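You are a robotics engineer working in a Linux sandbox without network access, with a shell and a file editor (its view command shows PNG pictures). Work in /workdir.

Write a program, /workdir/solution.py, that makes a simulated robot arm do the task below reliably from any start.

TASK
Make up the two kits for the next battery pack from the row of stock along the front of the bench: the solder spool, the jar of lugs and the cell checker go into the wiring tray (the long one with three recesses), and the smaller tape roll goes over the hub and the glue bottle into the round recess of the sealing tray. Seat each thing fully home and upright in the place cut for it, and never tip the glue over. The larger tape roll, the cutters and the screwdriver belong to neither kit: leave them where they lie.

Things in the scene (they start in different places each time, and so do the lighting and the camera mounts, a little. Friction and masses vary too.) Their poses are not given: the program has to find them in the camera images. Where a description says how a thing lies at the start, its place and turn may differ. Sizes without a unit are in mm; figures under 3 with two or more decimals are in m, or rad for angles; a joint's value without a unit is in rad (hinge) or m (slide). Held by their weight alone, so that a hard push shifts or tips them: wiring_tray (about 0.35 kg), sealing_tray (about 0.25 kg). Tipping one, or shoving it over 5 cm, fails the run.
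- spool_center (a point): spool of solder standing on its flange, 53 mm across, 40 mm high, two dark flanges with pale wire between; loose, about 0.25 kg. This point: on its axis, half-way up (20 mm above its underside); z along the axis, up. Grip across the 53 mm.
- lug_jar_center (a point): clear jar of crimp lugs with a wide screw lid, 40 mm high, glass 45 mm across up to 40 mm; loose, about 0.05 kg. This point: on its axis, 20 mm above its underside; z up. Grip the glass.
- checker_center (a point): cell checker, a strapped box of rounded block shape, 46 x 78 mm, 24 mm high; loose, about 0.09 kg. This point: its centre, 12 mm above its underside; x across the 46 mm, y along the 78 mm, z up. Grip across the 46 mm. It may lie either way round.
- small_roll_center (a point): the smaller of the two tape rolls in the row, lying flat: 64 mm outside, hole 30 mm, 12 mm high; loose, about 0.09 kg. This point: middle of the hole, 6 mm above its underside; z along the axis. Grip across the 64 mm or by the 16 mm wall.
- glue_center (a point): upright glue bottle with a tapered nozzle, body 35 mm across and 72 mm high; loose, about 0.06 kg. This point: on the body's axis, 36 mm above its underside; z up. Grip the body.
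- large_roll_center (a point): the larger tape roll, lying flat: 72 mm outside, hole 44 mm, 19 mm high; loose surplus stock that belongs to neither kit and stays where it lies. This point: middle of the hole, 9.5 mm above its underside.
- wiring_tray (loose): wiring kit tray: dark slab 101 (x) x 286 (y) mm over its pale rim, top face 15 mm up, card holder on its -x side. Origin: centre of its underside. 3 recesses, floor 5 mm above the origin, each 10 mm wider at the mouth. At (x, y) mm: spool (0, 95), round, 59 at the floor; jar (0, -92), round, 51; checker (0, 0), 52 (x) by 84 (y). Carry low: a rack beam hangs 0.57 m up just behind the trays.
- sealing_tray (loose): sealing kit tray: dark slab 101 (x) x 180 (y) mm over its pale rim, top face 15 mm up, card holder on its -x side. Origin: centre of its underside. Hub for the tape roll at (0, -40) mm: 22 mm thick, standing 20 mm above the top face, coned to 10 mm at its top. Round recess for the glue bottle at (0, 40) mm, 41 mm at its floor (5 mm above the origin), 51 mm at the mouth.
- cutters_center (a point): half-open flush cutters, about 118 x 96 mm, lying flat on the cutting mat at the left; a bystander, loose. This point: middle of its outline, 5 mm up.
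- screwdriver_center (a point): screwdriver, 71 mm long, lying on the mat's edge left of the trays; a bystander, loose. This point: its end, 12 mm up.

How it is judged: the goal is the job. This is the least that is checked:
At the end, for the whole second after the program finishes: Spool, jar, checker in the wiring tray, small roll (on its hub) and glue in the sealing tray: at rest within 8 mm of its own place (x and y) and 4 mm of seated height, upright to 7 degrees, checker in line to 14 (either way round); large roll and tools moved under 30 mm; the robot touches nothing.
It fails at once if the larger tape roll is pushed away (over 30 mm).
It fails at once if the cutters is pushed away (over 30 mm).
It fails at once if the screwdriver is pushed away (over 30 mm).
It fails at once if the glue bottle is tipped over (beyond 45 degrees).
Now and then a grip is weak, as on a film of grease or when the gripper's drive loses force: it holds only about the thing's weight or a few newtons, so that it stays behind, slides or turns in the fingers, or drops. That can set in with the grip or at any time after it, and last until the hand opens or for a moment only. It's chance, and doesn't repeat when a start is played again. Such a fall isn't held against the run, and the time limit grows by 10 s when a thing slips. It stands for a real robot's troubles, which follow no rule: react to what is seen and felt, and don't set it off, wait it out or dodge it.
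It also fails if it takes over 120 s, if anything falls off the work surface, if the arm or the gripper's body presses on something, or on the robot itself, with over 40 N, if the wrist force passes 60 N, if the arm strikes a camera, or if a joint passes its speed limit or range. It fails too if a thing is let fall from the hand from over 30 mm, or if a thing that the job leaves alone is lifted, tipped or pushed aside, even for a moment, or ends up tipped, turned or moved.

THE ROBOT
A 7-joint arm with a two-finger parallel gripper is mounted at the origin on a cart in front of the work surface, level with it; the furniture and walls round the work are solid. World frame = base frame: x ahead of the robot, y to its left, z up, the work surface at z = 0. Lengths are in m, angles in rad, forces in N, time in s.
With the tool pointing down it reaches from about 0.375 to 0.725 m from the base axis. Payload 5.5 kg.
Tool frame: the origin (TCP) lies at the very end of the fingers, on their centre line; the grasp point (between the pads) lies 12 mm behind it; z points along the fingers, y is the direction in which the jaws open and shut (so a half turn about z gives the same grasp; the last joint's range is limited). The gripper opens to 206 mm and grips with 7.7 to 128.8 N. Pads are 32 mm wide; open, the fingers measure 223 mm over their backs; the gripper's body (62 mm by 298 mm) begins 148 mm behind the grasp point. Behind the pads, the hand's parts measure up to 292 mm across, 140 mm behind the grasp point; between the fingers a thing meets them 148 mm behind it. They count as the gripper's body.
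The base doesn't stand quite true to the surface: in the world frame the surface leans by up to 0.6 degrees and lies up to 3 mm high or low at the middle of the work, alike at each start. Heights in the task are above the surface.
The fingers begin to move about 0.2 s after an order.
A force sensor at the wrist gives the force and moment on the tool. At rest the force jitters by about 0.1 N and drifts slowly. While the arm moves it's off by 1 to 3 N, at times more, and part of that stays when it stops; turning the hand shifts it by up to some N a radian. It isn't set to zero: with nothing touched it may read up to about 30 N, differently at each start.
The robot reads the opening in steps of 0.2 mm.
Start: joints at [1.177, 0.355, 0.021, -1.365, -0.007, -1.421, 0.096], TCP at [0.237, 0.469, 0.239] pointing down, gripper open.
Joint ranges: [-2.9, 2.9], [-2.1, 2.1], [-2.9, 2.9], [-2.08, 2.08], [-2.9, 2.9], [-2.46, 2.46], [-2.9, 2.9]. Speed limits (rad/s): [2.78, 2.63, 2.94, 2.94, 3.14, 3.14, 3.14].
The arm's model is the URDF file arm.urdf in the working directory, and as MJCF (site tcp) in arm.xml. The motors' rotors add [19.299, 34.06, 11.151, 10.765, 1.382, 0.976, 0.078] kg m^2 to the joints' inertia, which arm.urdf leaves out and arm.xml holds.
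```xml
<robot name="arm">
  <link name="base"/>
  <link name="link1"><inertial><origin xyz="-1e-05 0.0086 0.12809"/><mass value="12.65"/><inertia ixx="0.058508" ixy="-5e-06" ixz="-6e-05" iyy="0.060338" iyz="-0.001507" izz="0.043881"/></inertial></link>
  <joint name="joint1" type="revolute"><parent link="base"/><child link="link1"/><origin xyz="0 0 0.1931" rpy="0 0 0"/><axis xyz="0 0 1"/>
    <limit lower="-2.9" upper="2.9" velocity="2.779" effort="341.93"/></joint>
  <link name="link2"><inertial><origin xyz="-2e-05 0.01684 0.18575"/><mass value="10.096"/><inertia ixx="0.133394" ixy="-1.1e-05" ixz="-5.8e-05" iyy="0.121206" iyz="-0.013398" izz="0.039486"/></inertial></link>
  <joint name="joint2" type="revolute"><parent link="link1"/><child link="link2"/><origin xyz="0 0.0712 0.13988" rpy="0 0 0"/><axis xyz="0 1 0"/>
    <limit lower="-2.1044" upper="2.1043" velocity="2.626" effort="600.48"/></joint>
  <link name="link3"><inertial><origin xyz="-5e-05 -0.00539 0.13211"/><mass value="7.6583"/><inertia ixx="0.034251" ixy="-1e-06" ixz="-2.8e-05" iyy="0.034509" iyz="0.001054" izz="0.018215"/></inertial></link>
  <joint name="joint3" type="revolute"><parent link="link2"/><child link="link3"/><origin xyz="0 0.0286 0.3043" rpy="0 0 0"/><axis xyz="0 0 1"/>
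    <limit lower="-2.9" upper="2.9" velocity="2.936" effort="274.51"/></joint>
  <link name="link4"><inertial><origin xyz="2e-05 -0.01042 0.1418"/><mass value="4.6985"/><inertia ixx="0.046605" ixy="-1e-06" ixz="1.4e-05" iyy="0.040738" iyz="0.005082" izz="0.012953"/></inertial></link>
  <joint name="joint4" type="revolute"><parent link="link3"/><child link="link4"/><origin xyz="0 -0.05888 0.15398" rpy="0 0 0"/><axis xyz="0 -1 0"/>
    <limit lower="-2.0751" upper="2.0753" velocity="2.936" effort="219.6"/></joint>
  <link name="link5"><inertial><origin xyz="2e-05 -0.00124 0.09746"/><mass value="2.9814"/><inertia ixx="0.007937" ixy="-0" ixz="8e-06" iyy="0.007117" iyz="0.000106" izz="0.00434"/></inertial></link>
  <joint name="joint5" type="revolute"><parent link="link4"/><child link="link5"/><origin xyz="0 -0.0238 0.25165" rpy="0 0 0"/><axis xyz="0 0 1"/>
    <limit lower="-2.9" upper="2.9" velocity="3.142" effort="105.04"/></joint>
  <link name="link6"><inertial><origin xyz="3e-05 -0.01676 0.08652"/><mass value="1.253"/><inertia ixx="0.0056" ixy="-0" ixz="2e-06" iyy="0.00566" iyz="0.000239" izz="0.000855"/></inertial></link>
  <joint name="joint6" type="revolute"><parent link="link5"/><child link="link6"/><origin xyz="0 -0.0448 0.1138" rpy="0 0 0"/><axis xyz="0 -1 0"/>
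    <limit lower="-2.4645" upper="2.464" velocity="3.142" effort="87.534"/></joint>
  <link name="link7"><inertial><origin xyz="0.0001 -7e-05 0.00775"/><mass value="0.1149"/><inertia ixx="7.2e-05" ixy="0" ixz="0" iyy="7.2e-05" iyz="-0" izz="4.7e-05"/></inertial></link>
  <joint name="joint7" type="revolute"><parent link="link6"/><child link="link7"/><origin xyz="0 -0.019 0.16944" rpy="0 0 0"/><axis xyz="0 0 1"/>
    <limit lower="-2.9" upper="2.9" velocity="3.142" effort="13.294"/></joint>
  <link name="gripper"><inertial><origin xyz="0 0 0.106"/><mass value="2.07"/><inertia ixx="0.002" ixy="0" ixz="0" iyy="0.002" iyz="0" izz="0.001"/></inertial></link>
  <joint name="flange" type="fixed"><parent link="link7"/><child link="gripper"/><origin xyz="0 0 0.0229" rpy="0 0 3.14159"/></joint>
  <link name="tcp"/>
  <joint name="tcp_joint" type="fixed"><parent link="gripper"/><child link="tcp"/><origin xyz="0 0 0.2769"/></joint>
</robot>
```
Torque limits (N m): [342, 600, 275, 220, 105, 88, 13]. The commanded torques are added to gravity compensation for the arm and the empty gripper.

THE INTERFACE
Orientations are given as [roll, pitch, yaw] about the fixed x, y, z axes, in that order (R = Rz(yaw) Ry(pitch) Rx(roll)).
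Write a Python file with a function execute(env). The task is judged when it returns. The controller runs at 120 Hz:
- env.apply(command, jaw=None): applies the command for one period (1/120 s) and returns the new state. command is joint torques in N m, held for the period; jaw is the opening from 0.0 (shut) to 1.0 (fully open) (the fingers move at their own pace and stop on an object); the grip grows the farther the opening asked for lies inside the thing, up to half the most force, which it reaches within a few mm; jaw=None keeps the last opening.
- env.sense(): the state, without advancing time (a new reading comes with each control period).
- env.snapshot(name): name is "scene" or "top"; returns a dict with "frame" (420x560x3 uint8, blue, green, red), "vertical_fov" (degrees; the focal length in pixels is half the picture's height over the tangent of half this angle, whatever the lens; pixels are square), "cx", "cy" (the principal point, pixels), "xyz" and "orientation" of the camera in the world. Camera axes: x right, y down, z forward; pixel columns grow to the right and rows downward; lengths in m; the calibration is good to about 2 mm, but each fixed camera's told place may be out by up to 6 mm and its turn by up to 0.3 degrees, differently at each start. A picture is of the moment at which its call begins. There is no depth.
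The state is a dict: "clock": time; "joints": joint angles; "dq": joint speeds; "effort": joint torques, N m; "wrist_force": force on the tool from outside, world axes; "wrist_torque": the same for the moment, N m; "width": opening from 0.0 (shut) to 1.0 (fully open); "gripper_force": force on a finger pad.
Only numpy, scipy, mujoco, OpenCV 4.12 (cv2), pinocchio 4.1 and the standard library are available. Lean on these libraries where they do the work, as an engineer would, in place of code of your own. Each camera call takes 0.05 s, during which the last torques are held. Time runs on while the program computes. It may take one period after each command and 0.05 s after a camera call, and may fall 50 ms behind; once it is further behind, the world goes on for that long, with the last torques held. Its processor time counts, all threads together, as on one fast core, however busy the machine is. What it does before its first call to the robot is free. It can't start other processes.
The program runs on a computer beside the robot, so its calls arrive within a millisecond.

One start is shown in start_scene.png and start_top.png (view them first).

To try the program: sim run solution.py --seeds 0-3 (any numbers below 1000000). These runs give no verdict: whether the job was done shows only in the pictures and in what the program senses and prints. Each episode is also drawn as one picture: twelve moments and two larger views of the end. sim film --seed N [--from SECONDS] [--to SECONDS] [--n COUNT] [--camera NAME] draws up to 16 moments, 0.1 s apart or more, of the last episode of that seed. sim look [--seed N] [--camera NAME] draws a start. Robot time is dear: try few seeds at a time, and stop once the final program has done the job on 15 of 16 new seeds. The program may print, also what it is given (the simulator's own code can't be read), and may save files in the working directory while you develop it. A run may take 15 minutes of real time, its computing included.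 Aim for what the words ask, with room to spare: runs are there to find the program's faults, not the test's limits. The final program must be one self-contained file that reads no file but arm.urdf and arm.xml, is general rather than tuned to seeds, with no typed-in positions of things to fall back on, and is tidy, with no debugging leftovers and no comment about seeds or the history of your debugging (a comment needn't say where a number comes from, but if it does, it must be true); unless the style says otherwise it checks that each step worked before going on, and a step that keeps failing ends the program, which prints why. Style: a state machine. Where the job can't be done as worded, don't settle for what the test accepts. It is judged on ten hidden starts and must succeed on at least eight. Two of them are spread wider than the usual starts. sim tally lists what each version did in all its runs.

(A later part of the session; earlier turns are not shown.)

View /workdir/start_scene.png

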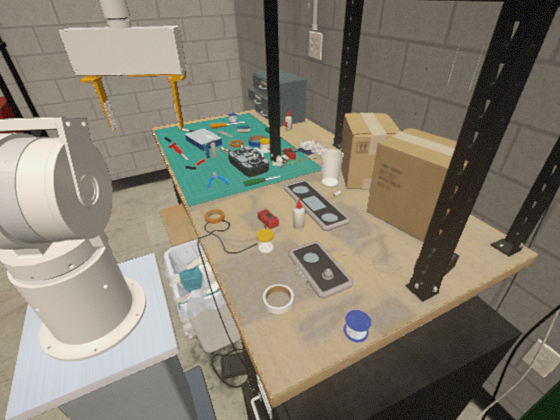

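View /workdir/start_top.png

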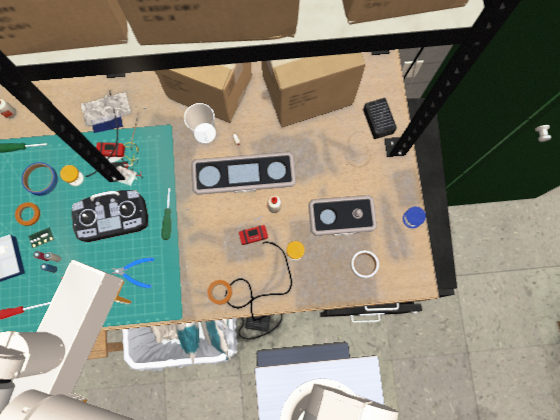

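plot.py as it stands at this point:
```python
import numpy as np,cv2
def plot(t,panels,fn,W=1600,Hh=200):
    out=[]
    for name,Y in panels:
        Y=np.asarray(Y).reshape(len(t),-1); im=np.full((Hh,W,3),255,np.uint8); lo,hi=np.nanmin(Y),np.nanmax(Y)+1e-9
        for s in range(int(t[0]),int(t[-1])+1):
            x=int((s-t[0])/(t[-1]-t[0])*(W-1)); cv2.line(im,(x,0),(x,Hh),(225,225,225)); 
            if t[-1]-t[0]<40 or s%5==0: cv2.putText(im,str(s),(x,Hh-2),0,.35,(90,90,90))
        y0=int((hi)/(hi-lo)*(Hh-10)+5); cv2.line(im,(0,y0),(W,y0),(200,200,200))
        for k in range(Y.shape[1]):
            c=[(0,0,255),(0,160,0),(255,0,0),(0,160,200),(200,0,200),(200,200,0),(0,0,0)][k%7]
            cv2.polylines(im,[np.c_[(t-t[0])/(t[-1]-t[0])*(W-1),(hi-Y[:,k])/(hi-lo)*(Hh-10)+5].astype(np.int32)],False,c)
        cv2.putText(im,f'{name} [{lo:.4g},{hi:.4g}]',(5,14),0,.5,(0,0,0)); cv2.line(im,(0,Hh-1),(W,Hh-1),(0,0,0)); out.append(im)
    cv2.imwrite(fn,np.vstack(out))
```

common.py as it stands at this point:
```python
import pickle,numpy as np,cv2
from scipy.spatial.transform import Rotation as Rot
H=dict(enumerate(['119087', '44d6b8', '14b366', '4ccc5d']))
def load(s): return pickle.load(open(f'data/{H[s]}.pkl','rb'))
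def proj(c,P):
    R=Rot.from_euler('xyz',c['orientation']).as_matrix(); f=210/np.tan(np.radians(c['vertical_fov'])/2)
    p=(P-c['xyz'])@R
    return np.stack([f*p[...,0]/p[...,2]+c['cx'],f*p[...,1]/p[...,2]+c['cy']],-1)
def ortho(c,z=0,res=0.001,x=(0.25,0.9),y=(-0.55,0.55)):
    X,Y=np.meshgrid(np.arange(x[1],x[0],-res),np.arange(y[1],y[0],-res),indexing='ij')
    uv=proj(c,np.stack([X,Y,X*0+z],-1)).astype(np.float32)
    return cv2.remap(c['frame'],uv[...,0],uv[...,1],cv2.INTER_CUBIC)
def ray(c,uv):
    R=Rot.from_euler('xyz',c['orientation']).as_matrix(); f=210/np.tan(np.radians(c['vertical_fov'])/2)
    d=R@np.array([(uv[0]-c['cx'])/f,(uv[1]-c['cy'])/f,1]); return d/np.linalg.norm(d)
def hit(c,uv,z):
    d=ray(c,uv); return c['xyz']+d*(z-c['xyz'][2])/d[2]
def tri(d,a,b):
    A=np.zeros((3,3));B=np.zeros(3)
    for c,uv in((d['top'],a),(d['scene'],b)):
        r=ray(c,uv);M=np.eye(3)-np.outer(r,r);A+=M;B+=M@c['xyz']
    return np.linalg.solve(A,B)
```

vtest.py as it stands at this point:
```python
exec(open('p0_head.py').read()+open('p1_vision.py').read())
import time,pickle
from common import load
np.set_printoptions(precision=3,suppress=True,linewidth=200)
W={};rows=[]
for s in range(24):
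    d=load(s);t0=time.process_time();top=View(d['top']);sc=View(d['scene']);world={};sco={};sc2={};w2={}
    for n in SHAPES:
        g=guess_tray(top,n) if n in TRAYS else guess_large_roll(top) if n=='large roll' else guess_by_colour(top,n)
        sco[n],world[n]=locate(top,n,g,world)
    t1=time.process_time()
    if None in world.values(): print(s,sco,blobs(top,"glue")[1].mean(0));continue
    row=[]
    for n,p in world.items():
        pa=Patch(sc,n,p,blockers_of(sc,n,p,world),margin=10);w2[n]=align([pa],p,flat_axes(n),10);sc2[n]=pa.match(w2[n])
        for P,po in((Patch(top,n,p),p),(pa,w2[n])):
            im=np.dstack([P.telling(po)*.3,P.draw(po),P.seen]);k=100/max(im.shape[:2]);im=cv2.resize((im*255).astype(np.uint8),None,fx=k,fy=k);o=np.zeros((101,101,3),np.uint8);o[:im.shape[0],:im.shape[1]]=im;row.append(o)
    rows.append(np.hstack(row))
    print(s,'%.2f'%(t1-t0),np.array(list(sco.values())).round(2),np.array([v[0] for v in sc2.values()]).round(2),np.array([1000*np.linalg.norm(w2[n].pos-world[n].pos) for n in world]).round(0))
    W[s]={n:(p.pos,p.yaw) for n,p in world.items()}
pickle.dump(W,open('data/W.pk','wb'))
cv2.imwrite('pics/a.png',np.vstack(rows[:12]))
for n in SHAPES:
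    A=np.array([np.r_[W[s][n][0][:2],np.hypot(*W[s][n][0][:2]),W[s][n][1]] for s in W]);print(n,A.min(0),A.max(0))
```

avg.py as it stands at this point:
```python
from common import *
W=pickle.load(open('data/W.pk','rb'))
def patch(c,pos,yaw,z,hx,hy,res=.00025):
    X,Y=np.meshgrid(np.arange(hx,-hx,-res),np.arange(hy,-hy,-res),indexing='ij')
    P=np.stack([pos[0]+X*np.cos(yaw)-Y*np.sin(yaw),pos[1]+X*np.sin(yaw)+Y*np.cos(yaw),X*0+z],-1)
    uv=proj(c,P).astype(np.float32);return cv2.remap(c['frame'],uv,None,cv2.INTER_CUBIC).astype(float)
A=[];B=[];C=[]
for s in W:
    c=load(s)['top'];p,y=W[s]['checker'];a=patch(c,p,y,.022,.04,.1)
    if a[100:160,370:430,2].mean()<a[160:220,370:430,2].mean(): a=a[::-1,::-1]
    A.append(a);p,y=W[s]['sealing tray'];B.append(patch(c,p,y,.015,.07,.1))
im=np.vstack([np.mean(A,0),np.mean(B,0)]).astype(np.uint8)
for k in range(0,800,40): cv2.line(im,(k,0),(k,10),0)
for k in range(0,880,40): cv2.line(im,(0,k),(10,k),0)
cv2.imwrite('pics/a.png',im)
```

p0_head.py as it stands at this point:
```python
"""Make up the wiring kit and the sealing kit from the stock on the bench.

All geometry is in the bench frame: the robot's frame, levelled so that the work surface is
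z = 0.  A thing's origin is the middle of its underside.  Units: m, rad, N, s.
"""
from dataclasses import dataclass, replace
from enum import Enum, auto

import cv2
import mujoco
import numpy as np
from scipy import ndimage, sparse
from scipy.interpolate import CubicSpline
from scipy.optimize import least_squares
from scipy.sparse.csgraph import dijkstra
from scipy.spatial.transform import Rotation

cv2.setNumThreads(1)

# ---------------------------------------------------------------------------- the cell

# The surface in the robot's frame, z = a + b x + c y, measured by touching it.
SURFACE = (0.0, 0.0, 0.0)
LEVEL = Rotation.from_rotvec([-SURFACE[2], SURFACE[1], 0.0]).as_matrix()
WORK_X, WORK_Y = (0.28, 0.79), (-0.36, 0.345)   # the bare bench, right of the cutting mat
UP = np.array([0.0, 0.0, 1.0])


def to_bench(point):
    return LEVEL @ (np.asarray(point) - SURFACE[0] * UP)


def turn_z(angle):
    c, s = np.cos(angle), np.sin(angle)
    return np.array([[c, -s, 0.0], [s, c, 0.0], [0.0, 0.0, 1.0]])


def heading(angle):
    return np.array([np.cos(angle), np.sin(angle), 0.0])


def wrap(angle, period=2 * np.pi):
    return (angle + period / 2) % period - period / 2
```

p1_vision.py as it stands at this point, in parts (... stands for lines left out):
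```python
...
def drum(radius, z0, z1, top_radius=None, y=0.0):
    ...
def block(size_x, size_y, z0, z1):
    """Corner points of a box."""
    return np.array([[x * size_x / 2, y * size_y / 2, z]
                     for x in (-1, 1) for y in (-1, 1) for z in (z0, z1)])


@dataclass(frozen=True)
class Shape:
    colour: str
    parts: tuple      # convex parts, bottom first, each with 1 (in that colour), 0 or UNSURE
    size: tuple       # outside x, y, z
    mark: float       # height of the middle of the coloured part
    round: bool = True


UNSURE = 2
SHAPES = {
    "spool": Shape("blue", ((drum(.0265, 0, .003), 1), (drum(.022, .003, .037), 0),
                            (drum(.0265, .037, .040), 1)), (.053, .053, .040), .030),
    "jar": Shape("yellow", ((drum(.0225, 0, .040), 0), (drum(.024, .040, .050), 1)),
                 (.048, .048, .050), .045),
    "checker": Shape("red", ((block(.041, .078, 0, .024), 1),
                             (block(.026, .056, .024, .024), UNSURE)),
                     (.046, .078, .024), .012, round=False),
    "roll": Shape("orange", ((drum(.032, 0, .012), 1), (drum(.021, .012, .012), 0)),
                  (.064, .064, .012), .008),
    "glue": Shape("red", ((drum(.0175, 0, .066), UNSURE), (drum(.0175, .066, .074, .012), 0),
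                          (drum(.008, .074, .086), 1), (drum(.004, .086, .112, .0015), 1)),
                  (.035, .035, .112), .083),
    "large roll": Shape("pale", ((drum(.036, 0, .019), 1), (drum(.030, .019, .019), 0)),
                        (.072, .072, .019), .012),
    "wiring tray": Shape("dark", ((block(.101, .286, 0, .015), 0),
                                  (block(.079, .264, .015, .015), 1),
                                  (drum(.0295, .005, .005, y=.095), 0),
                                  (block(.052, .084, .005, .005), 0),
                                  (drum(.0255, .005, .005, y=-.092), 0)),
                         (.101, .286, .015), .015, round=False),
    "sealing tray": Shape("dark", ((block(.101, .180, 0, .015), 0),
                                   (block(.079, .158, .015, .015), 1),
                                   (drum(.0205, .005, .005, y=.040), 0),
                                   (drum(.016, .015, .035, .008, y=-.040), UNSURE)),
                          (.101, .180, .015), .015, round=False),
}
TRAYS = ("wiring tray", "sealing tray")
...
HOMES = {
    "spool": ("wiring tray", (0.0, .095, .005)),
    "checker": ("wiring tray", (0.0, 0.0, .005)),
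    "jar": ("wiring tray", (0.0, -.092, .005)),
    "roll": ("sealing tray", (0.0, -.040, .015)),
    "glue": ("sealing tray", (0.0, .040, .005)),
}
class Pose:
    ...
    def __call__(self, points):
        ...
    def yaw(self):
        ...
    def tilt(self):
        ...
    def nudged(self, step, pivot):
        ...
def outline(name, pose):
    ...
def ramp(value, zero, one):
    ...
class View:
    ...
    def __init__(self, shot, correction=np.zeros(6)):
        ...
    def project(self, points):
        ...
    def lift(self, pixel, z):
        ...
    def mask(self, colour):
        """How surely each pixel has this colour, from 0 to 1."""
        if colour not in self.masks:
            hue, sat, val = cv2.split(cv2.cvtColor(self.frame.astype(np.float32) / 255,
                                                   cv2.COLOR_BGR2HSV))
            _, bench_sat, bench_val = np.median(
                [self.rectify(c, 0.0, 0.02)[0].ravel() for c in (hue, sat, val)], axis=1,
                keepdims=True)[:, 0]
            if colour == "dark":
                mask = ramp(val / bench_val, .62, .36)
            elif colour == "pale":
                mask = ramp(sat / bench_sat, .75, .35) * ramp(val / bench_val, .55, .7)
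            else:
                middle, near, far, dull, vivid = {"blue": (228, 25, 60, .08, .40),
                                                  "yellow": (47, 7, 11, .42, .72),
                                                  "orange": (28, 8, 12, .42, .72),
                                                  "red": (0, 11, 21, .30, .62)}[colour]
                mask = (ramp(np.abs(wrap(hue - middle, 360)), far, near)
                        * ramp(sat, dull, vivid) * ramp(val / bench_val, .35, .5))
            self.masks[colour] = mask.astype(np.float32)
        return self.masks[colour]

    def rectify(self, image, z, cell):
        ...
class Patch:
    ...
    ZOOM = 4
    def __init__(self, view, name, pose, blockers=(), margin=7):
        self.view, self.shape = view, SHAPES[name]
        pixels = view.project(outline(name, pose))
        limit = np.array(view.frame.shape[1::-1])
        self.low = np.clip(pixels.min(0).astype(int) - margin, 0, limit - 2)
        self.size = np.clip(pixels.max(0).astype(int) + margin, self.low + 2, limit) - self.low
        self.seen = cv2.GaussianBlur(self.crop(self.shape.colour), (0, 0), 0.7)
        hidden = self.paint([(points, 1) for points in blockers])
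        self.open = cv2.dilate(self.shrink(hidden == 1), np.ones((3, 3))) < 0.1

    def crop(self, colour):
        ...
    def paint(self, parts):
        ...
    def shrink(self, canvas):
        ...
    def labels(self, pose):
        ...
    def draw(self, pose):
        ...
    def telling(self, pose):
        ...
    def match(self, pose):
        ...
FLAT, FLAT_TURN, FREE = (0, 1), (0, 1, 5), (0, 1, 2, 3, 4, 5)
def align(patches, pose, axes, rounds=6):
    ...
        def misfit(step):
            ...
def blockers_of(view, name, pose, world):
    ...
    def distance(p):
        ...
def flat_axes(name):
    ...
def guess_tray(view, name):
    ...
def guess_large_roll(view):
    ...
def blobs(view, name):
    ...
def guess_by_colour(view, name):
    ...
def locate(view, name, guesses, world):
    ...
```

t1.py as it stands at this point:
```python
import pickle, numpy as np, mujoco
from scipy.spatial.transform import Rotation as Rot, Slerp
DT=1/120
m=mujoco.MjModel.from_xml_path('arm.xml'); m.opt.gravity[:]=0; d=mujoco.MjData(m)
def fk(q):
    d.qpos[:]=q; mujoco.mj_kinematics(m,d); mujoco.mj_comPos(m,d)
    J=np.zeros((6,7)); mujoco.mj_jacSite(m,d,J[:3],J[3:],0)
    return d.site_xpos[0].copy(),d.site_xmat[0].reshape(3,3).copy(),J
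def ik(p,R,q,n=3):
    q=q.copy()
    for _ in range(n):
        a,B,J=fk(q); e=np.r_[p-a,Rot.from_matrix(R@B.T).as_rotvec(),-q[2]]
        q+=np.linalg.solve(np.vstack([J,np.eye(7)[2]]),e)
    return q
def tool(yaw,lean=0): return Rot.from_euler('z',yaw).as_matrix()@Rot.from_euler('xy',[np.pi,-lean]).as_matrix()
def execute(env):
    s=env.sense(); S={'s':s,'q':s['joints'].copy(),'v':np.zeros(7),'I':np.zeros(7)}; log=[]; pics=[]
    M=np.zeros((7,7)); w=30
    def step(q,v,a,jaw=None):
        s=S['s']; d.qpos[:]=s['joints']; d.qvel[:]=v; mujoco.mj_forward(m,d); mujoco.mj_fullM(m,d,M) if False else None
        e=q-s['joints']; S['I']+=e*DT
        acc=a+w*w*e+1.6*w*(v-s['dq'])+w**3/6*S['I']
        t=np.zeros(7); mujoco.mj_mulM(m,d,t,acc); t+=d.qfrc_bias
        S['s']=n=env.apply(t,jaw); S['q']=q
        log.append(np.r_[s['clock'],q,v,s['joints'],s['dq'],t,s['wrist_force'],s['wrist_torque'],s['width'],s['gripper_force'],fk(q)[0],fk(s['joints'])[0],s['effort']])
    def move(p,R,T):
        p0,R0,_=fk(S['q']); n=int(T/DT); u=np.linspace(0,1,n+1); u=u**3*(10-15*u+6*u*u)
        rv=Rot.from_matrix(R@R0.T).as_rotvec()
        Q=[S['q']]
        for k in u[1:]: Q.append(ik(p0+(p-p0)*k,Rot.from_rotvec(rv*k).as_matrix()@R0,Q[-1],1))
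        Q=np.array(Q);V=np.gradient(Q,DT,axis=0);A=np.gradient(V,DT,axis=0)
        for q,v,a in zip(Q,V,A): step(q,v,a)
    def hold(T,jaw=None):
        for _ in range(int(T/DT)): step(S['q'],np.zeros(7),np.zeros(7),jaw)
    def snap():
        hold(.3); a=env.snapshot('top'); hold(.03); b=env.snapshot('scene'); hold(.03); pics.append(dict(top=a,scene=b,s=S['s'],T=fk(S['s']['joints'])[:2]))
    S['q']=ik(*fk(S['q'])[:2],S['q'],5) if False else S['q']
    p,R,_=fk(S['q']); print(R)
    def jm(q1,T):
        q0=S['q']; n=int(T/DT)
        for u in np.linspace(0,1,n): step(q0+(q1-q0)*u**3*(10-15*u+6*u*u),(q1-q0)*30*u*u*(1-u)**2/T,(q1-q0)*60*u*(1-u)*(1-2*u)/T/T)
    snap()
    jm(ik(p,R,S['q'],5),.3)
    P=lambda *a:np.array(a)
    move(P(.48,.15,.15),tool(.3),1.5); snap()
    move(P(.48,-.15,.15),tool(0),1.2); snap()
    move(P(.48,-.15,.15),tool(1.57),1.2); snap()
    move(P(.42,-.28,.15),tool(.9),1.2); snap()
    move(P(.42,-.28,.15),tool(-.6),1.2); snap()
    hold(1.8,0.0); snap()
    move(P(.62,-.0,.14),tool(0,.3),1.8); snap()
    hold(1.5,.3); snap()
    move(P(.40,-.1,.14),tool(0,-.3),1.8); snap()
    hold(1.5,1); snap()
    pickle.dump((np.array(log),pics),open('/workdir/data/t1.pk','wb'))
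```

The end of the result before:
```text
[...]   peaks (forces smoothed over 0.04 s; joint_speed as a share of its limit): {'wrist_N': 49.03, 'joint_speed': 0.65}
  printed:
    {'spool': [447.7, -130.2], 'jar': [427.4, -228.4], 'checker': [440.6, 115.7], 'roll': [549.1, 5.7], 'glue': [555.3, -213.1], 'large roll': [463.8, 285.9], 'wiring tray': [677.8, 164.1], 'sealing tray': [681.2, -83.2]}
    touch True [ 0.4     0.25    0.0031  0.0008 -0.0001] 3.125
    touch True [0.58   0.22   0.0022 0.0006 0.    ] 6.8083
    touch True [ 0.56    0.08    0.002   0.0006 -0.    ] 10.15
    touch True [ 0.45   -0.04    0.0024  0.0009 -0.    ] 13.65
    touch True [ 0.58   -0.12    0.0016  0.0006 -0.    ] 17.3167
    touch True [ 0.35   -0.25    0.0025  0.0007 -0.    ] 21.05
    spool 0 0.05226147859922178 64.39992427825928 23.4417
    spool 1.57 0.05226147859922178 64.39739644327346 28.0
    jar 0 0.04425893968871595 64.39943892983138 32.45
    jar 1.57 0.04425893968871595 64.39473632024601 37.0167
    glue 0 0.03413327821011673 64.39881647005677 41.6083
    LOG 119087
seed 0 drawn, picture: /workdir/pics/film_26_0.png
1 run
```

```bash
cd /workdir; cat > ana.py <<'E'
exec(open('p0_head.py').read()+open('p1_vision.py').read()+open('p2_arm.py').read())
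import pickle; from plot import plot
np.set_printoptions(precision=4,suppress=True)
L,S,N=pickle.load(open('data/run_119087.pk','rb'));kin=Kinematics()
Hd=np.array([kin.hand(q) for q in L[:,1:8]]);print(Hd[-20::4],L[-20::4,15:18]-L[-40,15:18])
T=np.array([[.4,.25,.0031],[.58,.22,.0022],[.56,.08,.002],[.45,-.04,.0024],[.58,-.12,.0016],[.35,-.25,.0025]]);A=np.c_[np.ones(6),T[:,:2]];c=np.linalg.lstsq(A,T[:,2],rcond=None)[0];print(c*1000,(A@c-T[:,2])*1000)
for fn,(a,b) in (('a',(1.5,7.5)),('b',(31.5,34.5))):
  k=(L[:,0]>a)&(L[:,0]<b);l=L[k]
  plot(l[:,0],[('z',np.minimum(Hd[k,2],.02)),('xy',1000*(Hd[k,:2]-np.round(Hd[k,:2],2))),('F',l[:,15:18]-l[0,15:18]),('w',l[:,[21,23]]),('gf',np.minimum(l[:,22],3))],f'pics/{fn}.png',Hh=150)
k=(L[:,0]>23.6)&(L[:,0]<24.3);print(np.c_[L[k][:,[0,21,22,23]],L[k,15:18]-L[k][0,15:18]][::2].round(2))
E
python3 ana.py; python3 -c "
import cv2,numpy as np
cv2.imwrite('pics/a.png',np.vstack([cv2.imread('pics/a.png'),cv2.imread('pics/b.png')]))"
```

View /workdir/pics/a.png

```text
[[ 0.5553 -0.2133  0.1399  0.5183 -0.0002]
 [ 0.5553 -0.2132  0.1399  0.5826 -0.0002]
 [ 0.5553 -0.2133  0.1399  0.6486 -0.0002]
 [ 0.5554 -0.2133  0.14    0.716  -0.0002]
 [ 0.5554 -0.2133  0.1399  0.7839 -0.0002]] [[-4.3754  0.426  -1.3295]
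 [-4.1178  0.28   -0.7851]
 [-3.6481  1.9571 -0.5652]
 [-3.6216  2.5779 -1.7154]
 [-2.0678  0.9766 -0.6864]]
[ 4.6439 -4.8976  1.6976] [ 0.0093 -0.0232  0.037  -0.0279 -0.0004  0.0053]
[[23.61 82.97  0.   71.33  0.    0.    0.  ]
 [23.62 82.97  0.   70.17  0.1  -0.28 -0.11]
 [23.64 82.97  0.   69.   -0.   -0.2   0.13]
 [23.66 82.8   0.   67.83  0.03 -0.1  -0.04]
 [23.68 82.15  0.   66.67 -0.09 -0.38  0.17]
 [23.69 81.5   0.   65.5  -0.05 -0.31  0.01]
 [23.71 80.68  0.   64.33 -0.03 -0.13 -0.21]
 [23.72 79.7   0.   63.17 -0.04 -0.2   0.05]
 [23.74 78.72  0.   62.    0.12 -0.16 -0.13]
 [23.76 77.58  0.   60.83  0.18 -0.2  -0.01]
 [23.78 76.6   0.   59.67  0.05 -0.09  0.1 ]
 [23.79 75.45  0.   58.5  -0.17 -0.15  0.03]
 [23.81 74.31  0.   57.33 -0.14 -0.11  0.12]
 [23.82 73.17  0.   56.17  0.18 -0.04  0.24]
 [23.84 72.02  0.   55.    0.02 -0.18  0.22]
 [23.86 70.88  0.   53.83 -0.09 -0.27 -0.08]
 [23.88 69.74  0.   52.67  0.02 -0.1   0.75]
 [23.89 68.59  0.   51.5   0.09 -0.12 -0.16]
 [23.91 67.29  0.   50.33  0.25 -0.31  0.15]
 [23.92 66.14  0.   49.17  0.06 -0.27 -0.1 ]
 [23.94 65.    0.   48.    0.31 -0.04  0.26]
 [23.96 63.86  0.   46.83  0.32  0.07  0.08]
 [23.98 62.71  0.   45.67 -0.11 -0.3  -0.04]
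 [23.99 61.57  0.   44.5  -0.   -0.15  0.08]
 [24.01 60.43  0.   43.33 -0.34 -0.31  0.29]
 [24.02 59.28  0.   42.17 -0.   -0.04  0.07]
 [24.04 57.98  0.   41.   -0.08 -0.15 -0.07]
 [24.06 56.83  0.   39.83 -0.01 -0.25 -0.06]
 [24.08 55.69  0.   38.67  0.19 -0.01 -0.23]
 [24.09 54.55  0.   37.5   0.1  -0.13  0.03]
 [24.11 53.4   0.22 36.33  0.11 -0.14  0.25]
 [24.12 52.42 52.03 35.17  0.05 -0.65 -0.45]
 [24.14 52.26 64.45 34.58  0.01 -0.86 -0.23]
 [24.16 52.26 64.41 34.58  0.05 -0.53 -0.05]
 [24.18 52.26 64.4  34.58  0.   -0.22 -0.3 ]
 [24.19 52.26 64.4  34.58  0.04 -0.44 -0.32]
 [24.21 52.26 64.4  34.58  0.07 -0.37 -0.41]
 [24.22 52.26 64.4  34.58  0.26 -0.28  0.07]
 [24.24 52.26 64.4  34.58  0.17 -0.64 -0.33]
 [24.26 52.26 64.4  34.58  0.15 -0.49 -0.49]
 [24.28 52.26 64.4  34.58  0.36 -0.51 -0.03]
 [24.29 52.26 64.4  34.58  0.76 -0.64  0.2 ]]
```

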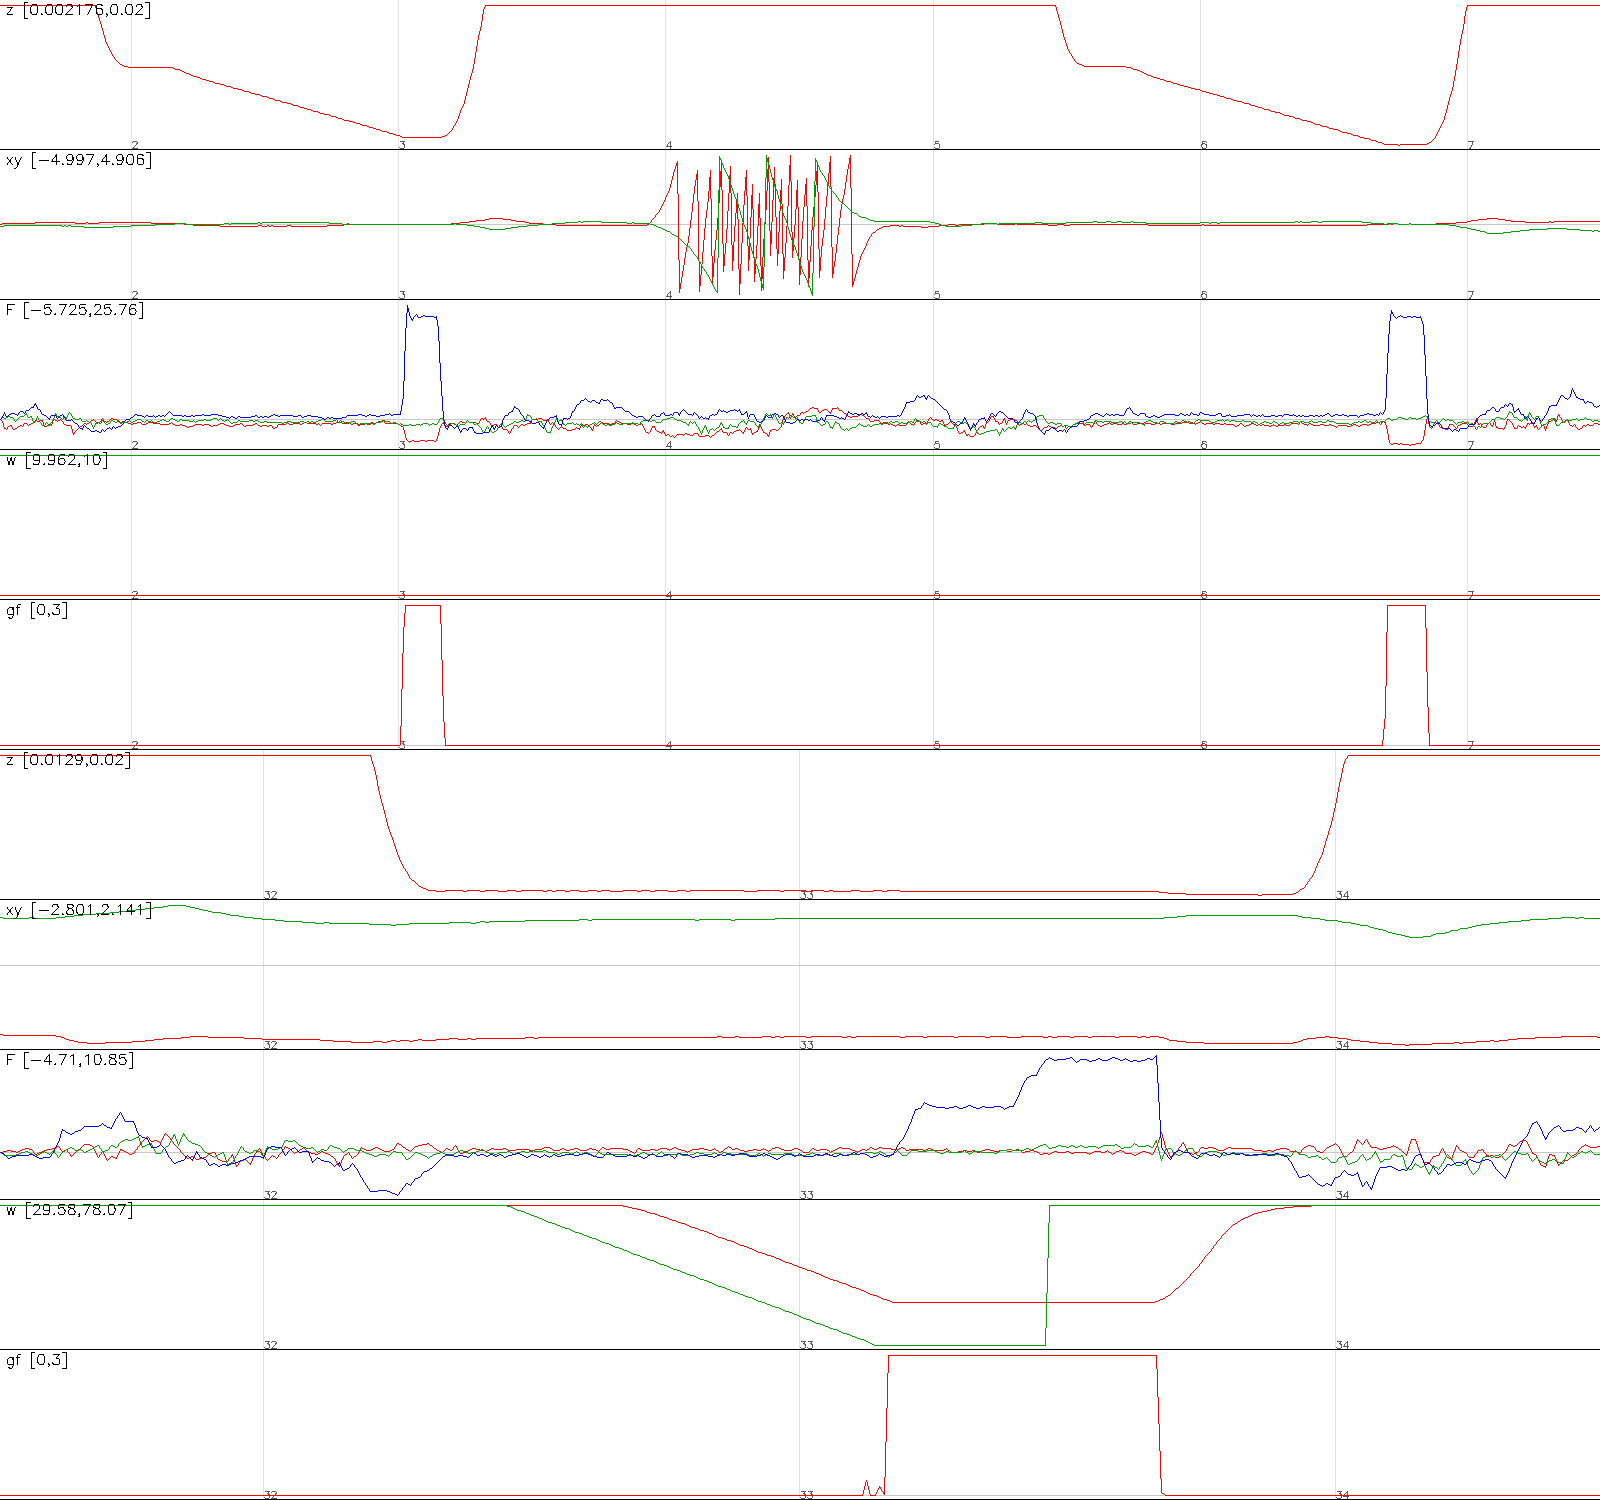

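```bash
cd /workdir; python3 - <<'E'
s=open('p0_head.py').read()
s=s.replace("SURFACE = (0.0, 0.0, 0.0)","SURFACE = (0.0047, -0.0049, 0.0017)")
s=s.replace("[-SURFACE[2], SURFACE[1], 0.0]","[-SURFACE[2], SURFACE[1], 0.0]")
open('p0_head.py','w').write(s)
s=open('p1_vision.py').read()
s=s.replace("""        self.seen = cv2.GaussianBlur(self.crop(self.shape.colour), (0, 0), 0.7)
""","""        seen = self.crop(self.shape.colour)
        if name == "checker":   # bridge its dark straps
            seen = cv2.morphologyEx(seen, cv2.MORPH_CLOSE,
                                    cv2.getStructuringElement(cv2.MORPH_ELLIPSE, (5, 5)))
        self.seen = cv2.GaussianBlur(seen, (0, 0), 0.7)
""")
s=s.replace("""((block(.041, .078, 0, .024), 1),
                             (block(.026, .056, .024, .024), UNSURE)),""","""((block(.038, .076, 0, .024), 1),
                             (block(.018, .022, .024, .024), UNSURE)),""")
s=s.replace("""mask = ramp(val / bench_val, .62, .36)""","""slab = np.percentile(self.rectify(val, 0.0, 0.01)[0], 3)
                mask = ramp((val - slab) / (bench_val - slab), .52, .15)""")
s=s.replace("""                 np.median(""","XX")
s=s.replace("""_, bench_sat, bench_val = np.median(
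                [self.rectify(c, 0.0, 0.02)[0].ravel() for c in (hue, sat, val)], axis=1,
                keepdims=True)[:, 0]""","""bench_sat, bench_val = (np.median(self.rectify(c, 0.0, 0.02)[0]) for c in (sat, val))""")
s+='''def calibrate(top, scene, world, known):
    """Corrections to the told camera poses (top, scene).

    They make both cameras agree on everything in `world`, and put the things in `known`, a list
    of (pixel from above, height, direction, distance along it), where the jaws left them.
    """
    pairs = []
    for name, pose in world.items():
        if name == "large roll":
            continue
        shape = SHAPES[name]
        patch = Patch(scene, name, pose, blockers_of(scene, name, pose, world), margin=10)
        aside = align([patch], pose, flat_axes(name), rounds=10)
        if min(patch.match(aside)) > 0.55:
            for y in (-0.3, 0.3) if name in TRAYS else (0.0,):
                mark = [0.0, y * shape.size[1], shape.mark]
                pairs.append((top.project(pose(mark)), pose(mark)[2], scene.project(aside(mark))))
    spread = np.tile([0.0035] * 3 + [0.003] * 3, 2)

    def misfit(x):
        a, b = (View(v.shot, c) for v, c in zip((top, scene), np.split(x * spread, 2)))
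        agree = [(b.project(a.lift(pixel, z)) - other) / 0.35 for pixel, z, other in pairs]
        felt = [(a.lift(pixel, z) @ axis - along) / 0.0004 for pixel, z, axis, along in known]
        return np.concatenate([x, felt, *agree])

    fit = least_squares(misfit, np.zeros(12), loss="soft_l1", f_scale=2.0, xtol=1e-3)
    return np.split(fit.x * spread, 2)


'''
open('p1_vision.py','w').write(s)
E
cat > fitshape.py <<'E'
exec(open('p0_head.py').read()+open('p1_vision.py').read())
print(to_bench([.6,.2,SURFACE[0]+.6*SURFACE[1]+.2*SURFACE[2]]))
from common import load
from scipy.optimize import minimize
np.set_printoptions(precision=2,suppress=True,linewidth=200)
B={'spool':([26.5,3,22,37,40],lambda p:((drum(p[0],0,p[1]),1),(drum(p[2],p[1],p[3]),0),(drum(p[0],p[3],p[4]),1))),
'jar':([24,40,50],lambda p:((drum(.0225,0,p[1]),0),(drum(p[0],p[1],p[2]),1))),
'checker':([38,76,0.5,24],lambda p:((block(*p),1),(block(.018,.022,p[3],p[3]),UNSURE))),
'roll':([32,21,12],lambda p:((drum(p[0],0,p[2]),1),(drum(p[1],p[2],p[2]),0))),
'glue':([8,74,86,4,112],lambda p:((drum(.0175,0,.066),UNSURE),(drum(.0175,.066,p[1],.012),0),(drum(p[0],p[1],p[2]),1),(drum(p[3],p[2],p[4],.0015),1))),
'wiring tray':([77,262,15,5,0],lambda p:((block(.101,.286,0,.015),0),(block(p[0],p[1],p[2],p[2]),1),(drum(.0295+p[4],p[3],p[3],y=.095),0),(block(.052+2*p[4],.084+2*p[4],p[3],p[3]),0),(drum(.0255+p[4],p[3],p[3],y=-.092),0))),
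'sealing tray':([77,156,15,5,0],lambda p:((block(.101,.18,0,.015),0),(block(p[0],p[1],p[2],p[2]),1),(drum(.0205+p[4],p[3],p[3],y=.04),0),(drum(.016,.015,.035,.008,y=-.04),UNSURE)))}
P={n:np.array(B[n][0],float) for n in B}
def setp(n,p): SHAPES[n]=replace(SHAPES[n],parts=B[n][1](p/1000))
for n in B: setp(n,P[n])
for it in range(3):
  data={n:[] for n in B};Z={n:[] for n in B}
  for s in range(24):
    d=load(s);c=[np.zeros(6)]*2
    for k in range(3):
      top=View(d['top'],c[0]);sc=View(d['scene'],c[1]);world={}
      for n in SHAPES:
        g=guess_tray(top,n) if n in TRAYS else guess_large_roll(top) if n=='large roll' else guess_by_colour(top,n)
        world[n]=locate(top,n,g,world)[1]
      if k<2: c=calibrate(top,sc,world,[])
    for n in B:
      p=world[n];pa=[Patch(v,n,p,blockers_of(v,n,p,world) if v is sc else ()) for v in(top,sc)]
      q=align(pa,p,FREE);a=align(pa[1:],p,flat_axes(n));Z[n].append(np.r_[1000*(a.pos-p.pos)[:2],1000*q.pos[2],np.degrees(q.tilt),pa[0].match(p)[0],pa[1].match(p)[0]])
      data[n].append((pa,align(pa,p,flat_axes(n))))
  for n in B:
    print(n,P[n],'mean',np.mean(Z[n],0),'sd',np.std(Z[n],0),'min',np.min(Z[n],0)[-2:])
    if it==2: continue
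    U=[[x.telling(p) for x in pa] for pa,p in data[n]]
    def res(v):
      setp(n,v);o=[]
      for (pa,p),us in zip(data[n],U):
        for x,u in zip(pa,us): x.shape=SHAPES[n];o.append((x.draw(p)-x.seen)[u])
      return np.concatenate(o)
    for k in range(2):
      J=np.array([(res(P[n]+e*.7)-res(P[n]-e*.7))/1.4 for e in np.eye(len(P[n]))]);P[n]=P[n]-np.linalg.solve(J@J.T+.01*np.eye(len(J)),J@res(P[n]))
    setp(n,P[n])
  print()
E
time python3 fitshape.py
```

```text
[6.00006370e-01 1.99997790e-01 2.33132706e-08]
spool [26.5  3.  22.  37.  40. ] mean [ 0.34  0.44 -0.26  3.04  0.91  0.77] sd [0.4  0.79 0.78 1.04 0.02 0.05] min [0.87 0.66]
jar [24. 40. 50.] mean [ 0.38  1.49  1.62 10.36  0.88  0.81] sd [0.39 0.58 0.68 3.06 0.02 0.07] min [0.83 0.55]
checker [38.  76.   0.5 24. ] mean [ 0.2   0.57 -0.33 12.24  0.78  0.73] sd [0.35 0.82 0.9  5.76 0.03 0.03] min [0.69 0.65]
roll [32. 21. 12.] mean [-0.36 -1.26 -1.48  3.88  0.85  0.75] sd [0.27 0.59 0.56 0.64 0.06 0.05] min [0.71 0.62]
glue [  8.  74.  86.   4. 112.] mean [-1.33 -4.06 -2.17  8.61  0.82  0.6 ] sd [0.74 1.53 1.35 3.71 0.03 0.1 ] min [0.76 0.35]
wiring tray [ 77. 262.  15.   5.   0.] mean [0.08 0.8  0.32 2.17 0.89 0.81] sd [0.3  0.65 0.46 0.59 0.03 0.03] min [0.79 0.74]
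sealing tray [ 77. 156.  15.   5.   0.] mean [ 0.18  0.13 -0.2   3.25  0.93  0.85] sd [0.33 0.48 0.44 0.79 0.01 0.05] min [0.91 0.67]

spool [25.39  1.22 20.56 39.11 36.73] mean [0.16 0.41 0.05 1.67 0.95 0.84] sd [0.3  0.68 0.59 0.76 0.01 0.05] min [0.94 0.72]
jar [22.73 42.24 48.92] mean [0.02 0.78 0.67 2.36 0.95 0.91] sd [0.29 0.51 0.42 2.04 0.01 0.05] min [0.93 0.67]
checker [33.08 71.24  2.34 21.92] mean [-0.23  0.1   0.1   2.63  0.91  0.9 ] sd [0.28 0.44 0.44 2.   0.01 0.02] min [0.88 0.85]
roll [31.03 21.57 10.2 ] mean [-0.02 -0.17 -0.22  1.49  0.89  0.86] sd [0.22 0.38 0.35 0.85 0.03 0.04] min [0.83 0.74]
glue [  7.26  72.88  82.87   0.98 105.65] mean [-0.46 -1.24 -0.94  2.86  0.88  0.76] sd [0.51 1.12 0.87 1.95 0.01 0.08] min [0.87 0.49]
wiring tray [ 74.7  259.77  14.04   6.25   0.38] mean [0.12 0.31 0.22 0.79 0.91 0.86] sd [0.21 0.53 0.41 0.34 0.03 0.03] min [0.8  0.81]
sealing tray [ 74.71 153.52  14.39   6.64   0.37] mean [ 0.14 -0.01 -0.01  0.97  0.95  0.89] sd [0.29 0.46 0.37 0.57 0.01 0.05] min [0.91 0.71]

spool [25.39  1.11 20.46 38.37 37.5 ] mean [0.08 0.28 0.05 1.14 0.95 0.86] sd [0.27 0.62 0.51 0.59 0.01 0.05] min [0.93 0.74]
jar [22.69 42.6  49.36] mean [-0.13  0.34  0.32  2.41  0.95  0.92] sd [0.27 0.48 0.41 2.04 0.01 0.05] min [0.93 0.67]
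checker [33.15 71.31  2.6  21.7 ] mean [-0.22  0.08  0.04  2.57  0.91  0.9 ] sd [0.29 0.42 0.41 1.92 0.01 0.02] min [0.88 0.85]
roll [31.12 21.57  9.65] mean [0.1  0.1  0.04 1.27 0.89 0.86] sd [0.21 0.36 0.33 0.73 0.03 0.04] min [0.82 0.74]
glue [  7.31  72.25  81.86   1.4  103.75] mean [-0.26 -0.57 -0.33  3.13  0.88  0.78] sd [0.5  1.08 0.76 1.92 0.01 0.08] min [0.87 0.5 ]
wiring tray [ 74.73 259.6   14.04   6.36   0.38] mean [0.11 0.22 0.15 0.79 0.91 0.86] sd [0.23 0.5  0.41 0.36 0.03 0.03] min [0.8  0.81]
sealing tray [ 74.76 153.34  14.34   6.77   0.38] mean [ 0.12 -0.05  0.01  1.01  0.95  0.89] sd [0.3  0.51 0.41 0.59 0.01 0.05] min [0.91 0.71]


real	0m53.018s
user	0m51.344s
sys	0m2.635s
```

```bash
cd /workdir; python3 - <<'E'
s=open('p1_vision.py').read()
a=s.index('UNSURE = 2');b=s.index('TRAYS =')
s=s[:a]+'''# The parts are sized as the colour masks show them, which is a little under their true size.
UNSURE = 2
SHAPES = {
    "spool": Shape("blue", ((drum(.0254, 0, .001), 1), (drum(.0205, .001, .0375), 0),
                            (drum(.0254, .0375, .0385), 1)), (.053, .053, .040), .030),
    "jar": Shape("yellow", ((drum(.0215, 0, .0425), 0), (drum(.0227, .0425, .0495), 1)),
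                 (.045, .045, .052), .046),
    "checker": Shape("red", ((block(.0332, .0713, .0025, .0217), 1),
                             (block(.018, .022, .0217, .0217), UNSURE)),
                     (.046, .078, .024), .012, round=False),
    "roll": Shape("orange", ((drum(.0311, 0, .0098), 1), (drum(.0216, .0098, .0098), 0)),
                  (.064, .064, .012), .008),
    "glue": Shape("red", ((drum(.0175, 0, .066), UNSURE), (drum(.0175, .066, .072, .012), 0),
                          (drum(.0073, .072, .0817), 1), (drum(.0015, .0817, .104), 1)),
                  (.035, .035, .113), .078),
    "large roll": Shape("pale", ((drum(.036, 0, .019), 1), (drum(.030, .019, .019), 0)),
                        (.072, .072, .019), .012),
    "wiring tray": Shape("dark", ((block(.101, .286, 0, .014), 0),
                                  (block(.0747, .2596, .014, .014), 1),
                                  (drum(.0299, .0064, .0064, y=.095), 0),
                                  (block(.0528, .0848, .0064, .0064), 0),
                                  (drum(.0259, .0064, .0064, y=-.092), 0)),
                         (.101, .286, .015), .014, round=False),
    "sealing tray": Shape("dark", ((block(.101, .180, 0, .014), 0),
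                                   (block(.0747, .1534, .014, .014), 1),
                                   (drum(.0209, .0064, .0064, y=.040), 0),
                                   (drum(.016, .015, .035, .008, y=-.040), UNSURE)),
                          (.101, .180, .015), .014, round=False),
}
'''+s[b:]
open('p1_vision.py','w').write(s)
E
cat > ov.py <<'E'
exec(open('p0_head.py').read()+open('p1_vision.py').read()+open('p2_arm.py').read())
import pickle,common
L,P=pickle.load(open('data/t1.pk','rb'));kin=Kinematics()
def cyl(a,b,r):
    a,b=np.array(a),np.array(b);u=(b-a)/np.linalg.norm(b-a);e=np.cross(u,[1,0,0]);e/=np.linalg.norm(e);f=np.cross(u,e);t=np.linspace(0,6.28,24)[:,None]
    c=r*(np.cos(t)*e+np.sin(t)*f);return np.vstack([a+c,b+c])
G=[('link6',cyl((0,-.025,0),(0,.125,0),.06)),('link6',cyl((0,-.019,0),(0,-.019,.19),.04)),('link4',cyl((0,-.0238,.06),(0,-.0238,.31),.062)),('gripper',block(.062,.298,.01,.127))]
ims=[]
for i,n in((2,'top'),(7,'top'),(9,'top'),(4,'scene'),(9,'scene'),(3,'scene')):
    v=View(P[i][n]);kin.tool(P[i]['s']['joints']);im=v.frame.copy()
    g=G+[('gripper',np.array([[x,sg*(P[i]['s']['width']*.103+t),z] for x in(-.016,.016) for t,z in((0,.2769),(.0085,.2769),(0,.125),(.022,.125))])) for sg in(1,-1)]
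    for b,p in g:
        bd=kin.data.body(b);cv2.polylines(im,[cv2.convexHull(v.project(p@bd.xmat.reshape(3,3).T+bd.xpos).astype(np.int32))],True,(0,0,255))
    ims.append(im)
W=pickle.load(open('data/W.pk','rb'));A=[]
for s in range(24):
    d=common.load(s);sc=View(d['scene']);p=Pose(W[s]['sealing tray'][0],turn_z(W[s]['sealing tray'][1]));p=align([Patch(sc,'sealing tray',p,margin=10)],p,FLAT_TURN,10)
    Z,Y=np.meshgrid(np.arange(.06,-.02,-.00025),np.arange(.1,-.11,-.000125),indexing='ij')
    A.append(cv2.remap(sc.frame,sc.project(p(np.stack([Z*0-.054,Y,Z],-1))).astype(np.float32),None,cv2.INTER_CUBIC))
a=np.mean(A,0).astype(np.uint8)[:,:1680].copy()
for k in range(0,320,40): cv2.line(a,(0,k),(20,k),0);cv2.putText(a,str(60-k//4),(22,k),0,.4,0)
cv2.imwrite('pics/a.png',np.vstack([np.hstack(ims[:3]),np.hstack(ims[3:]),a]))
E
python3 ov.py
```

View /workdir/pics/a.png

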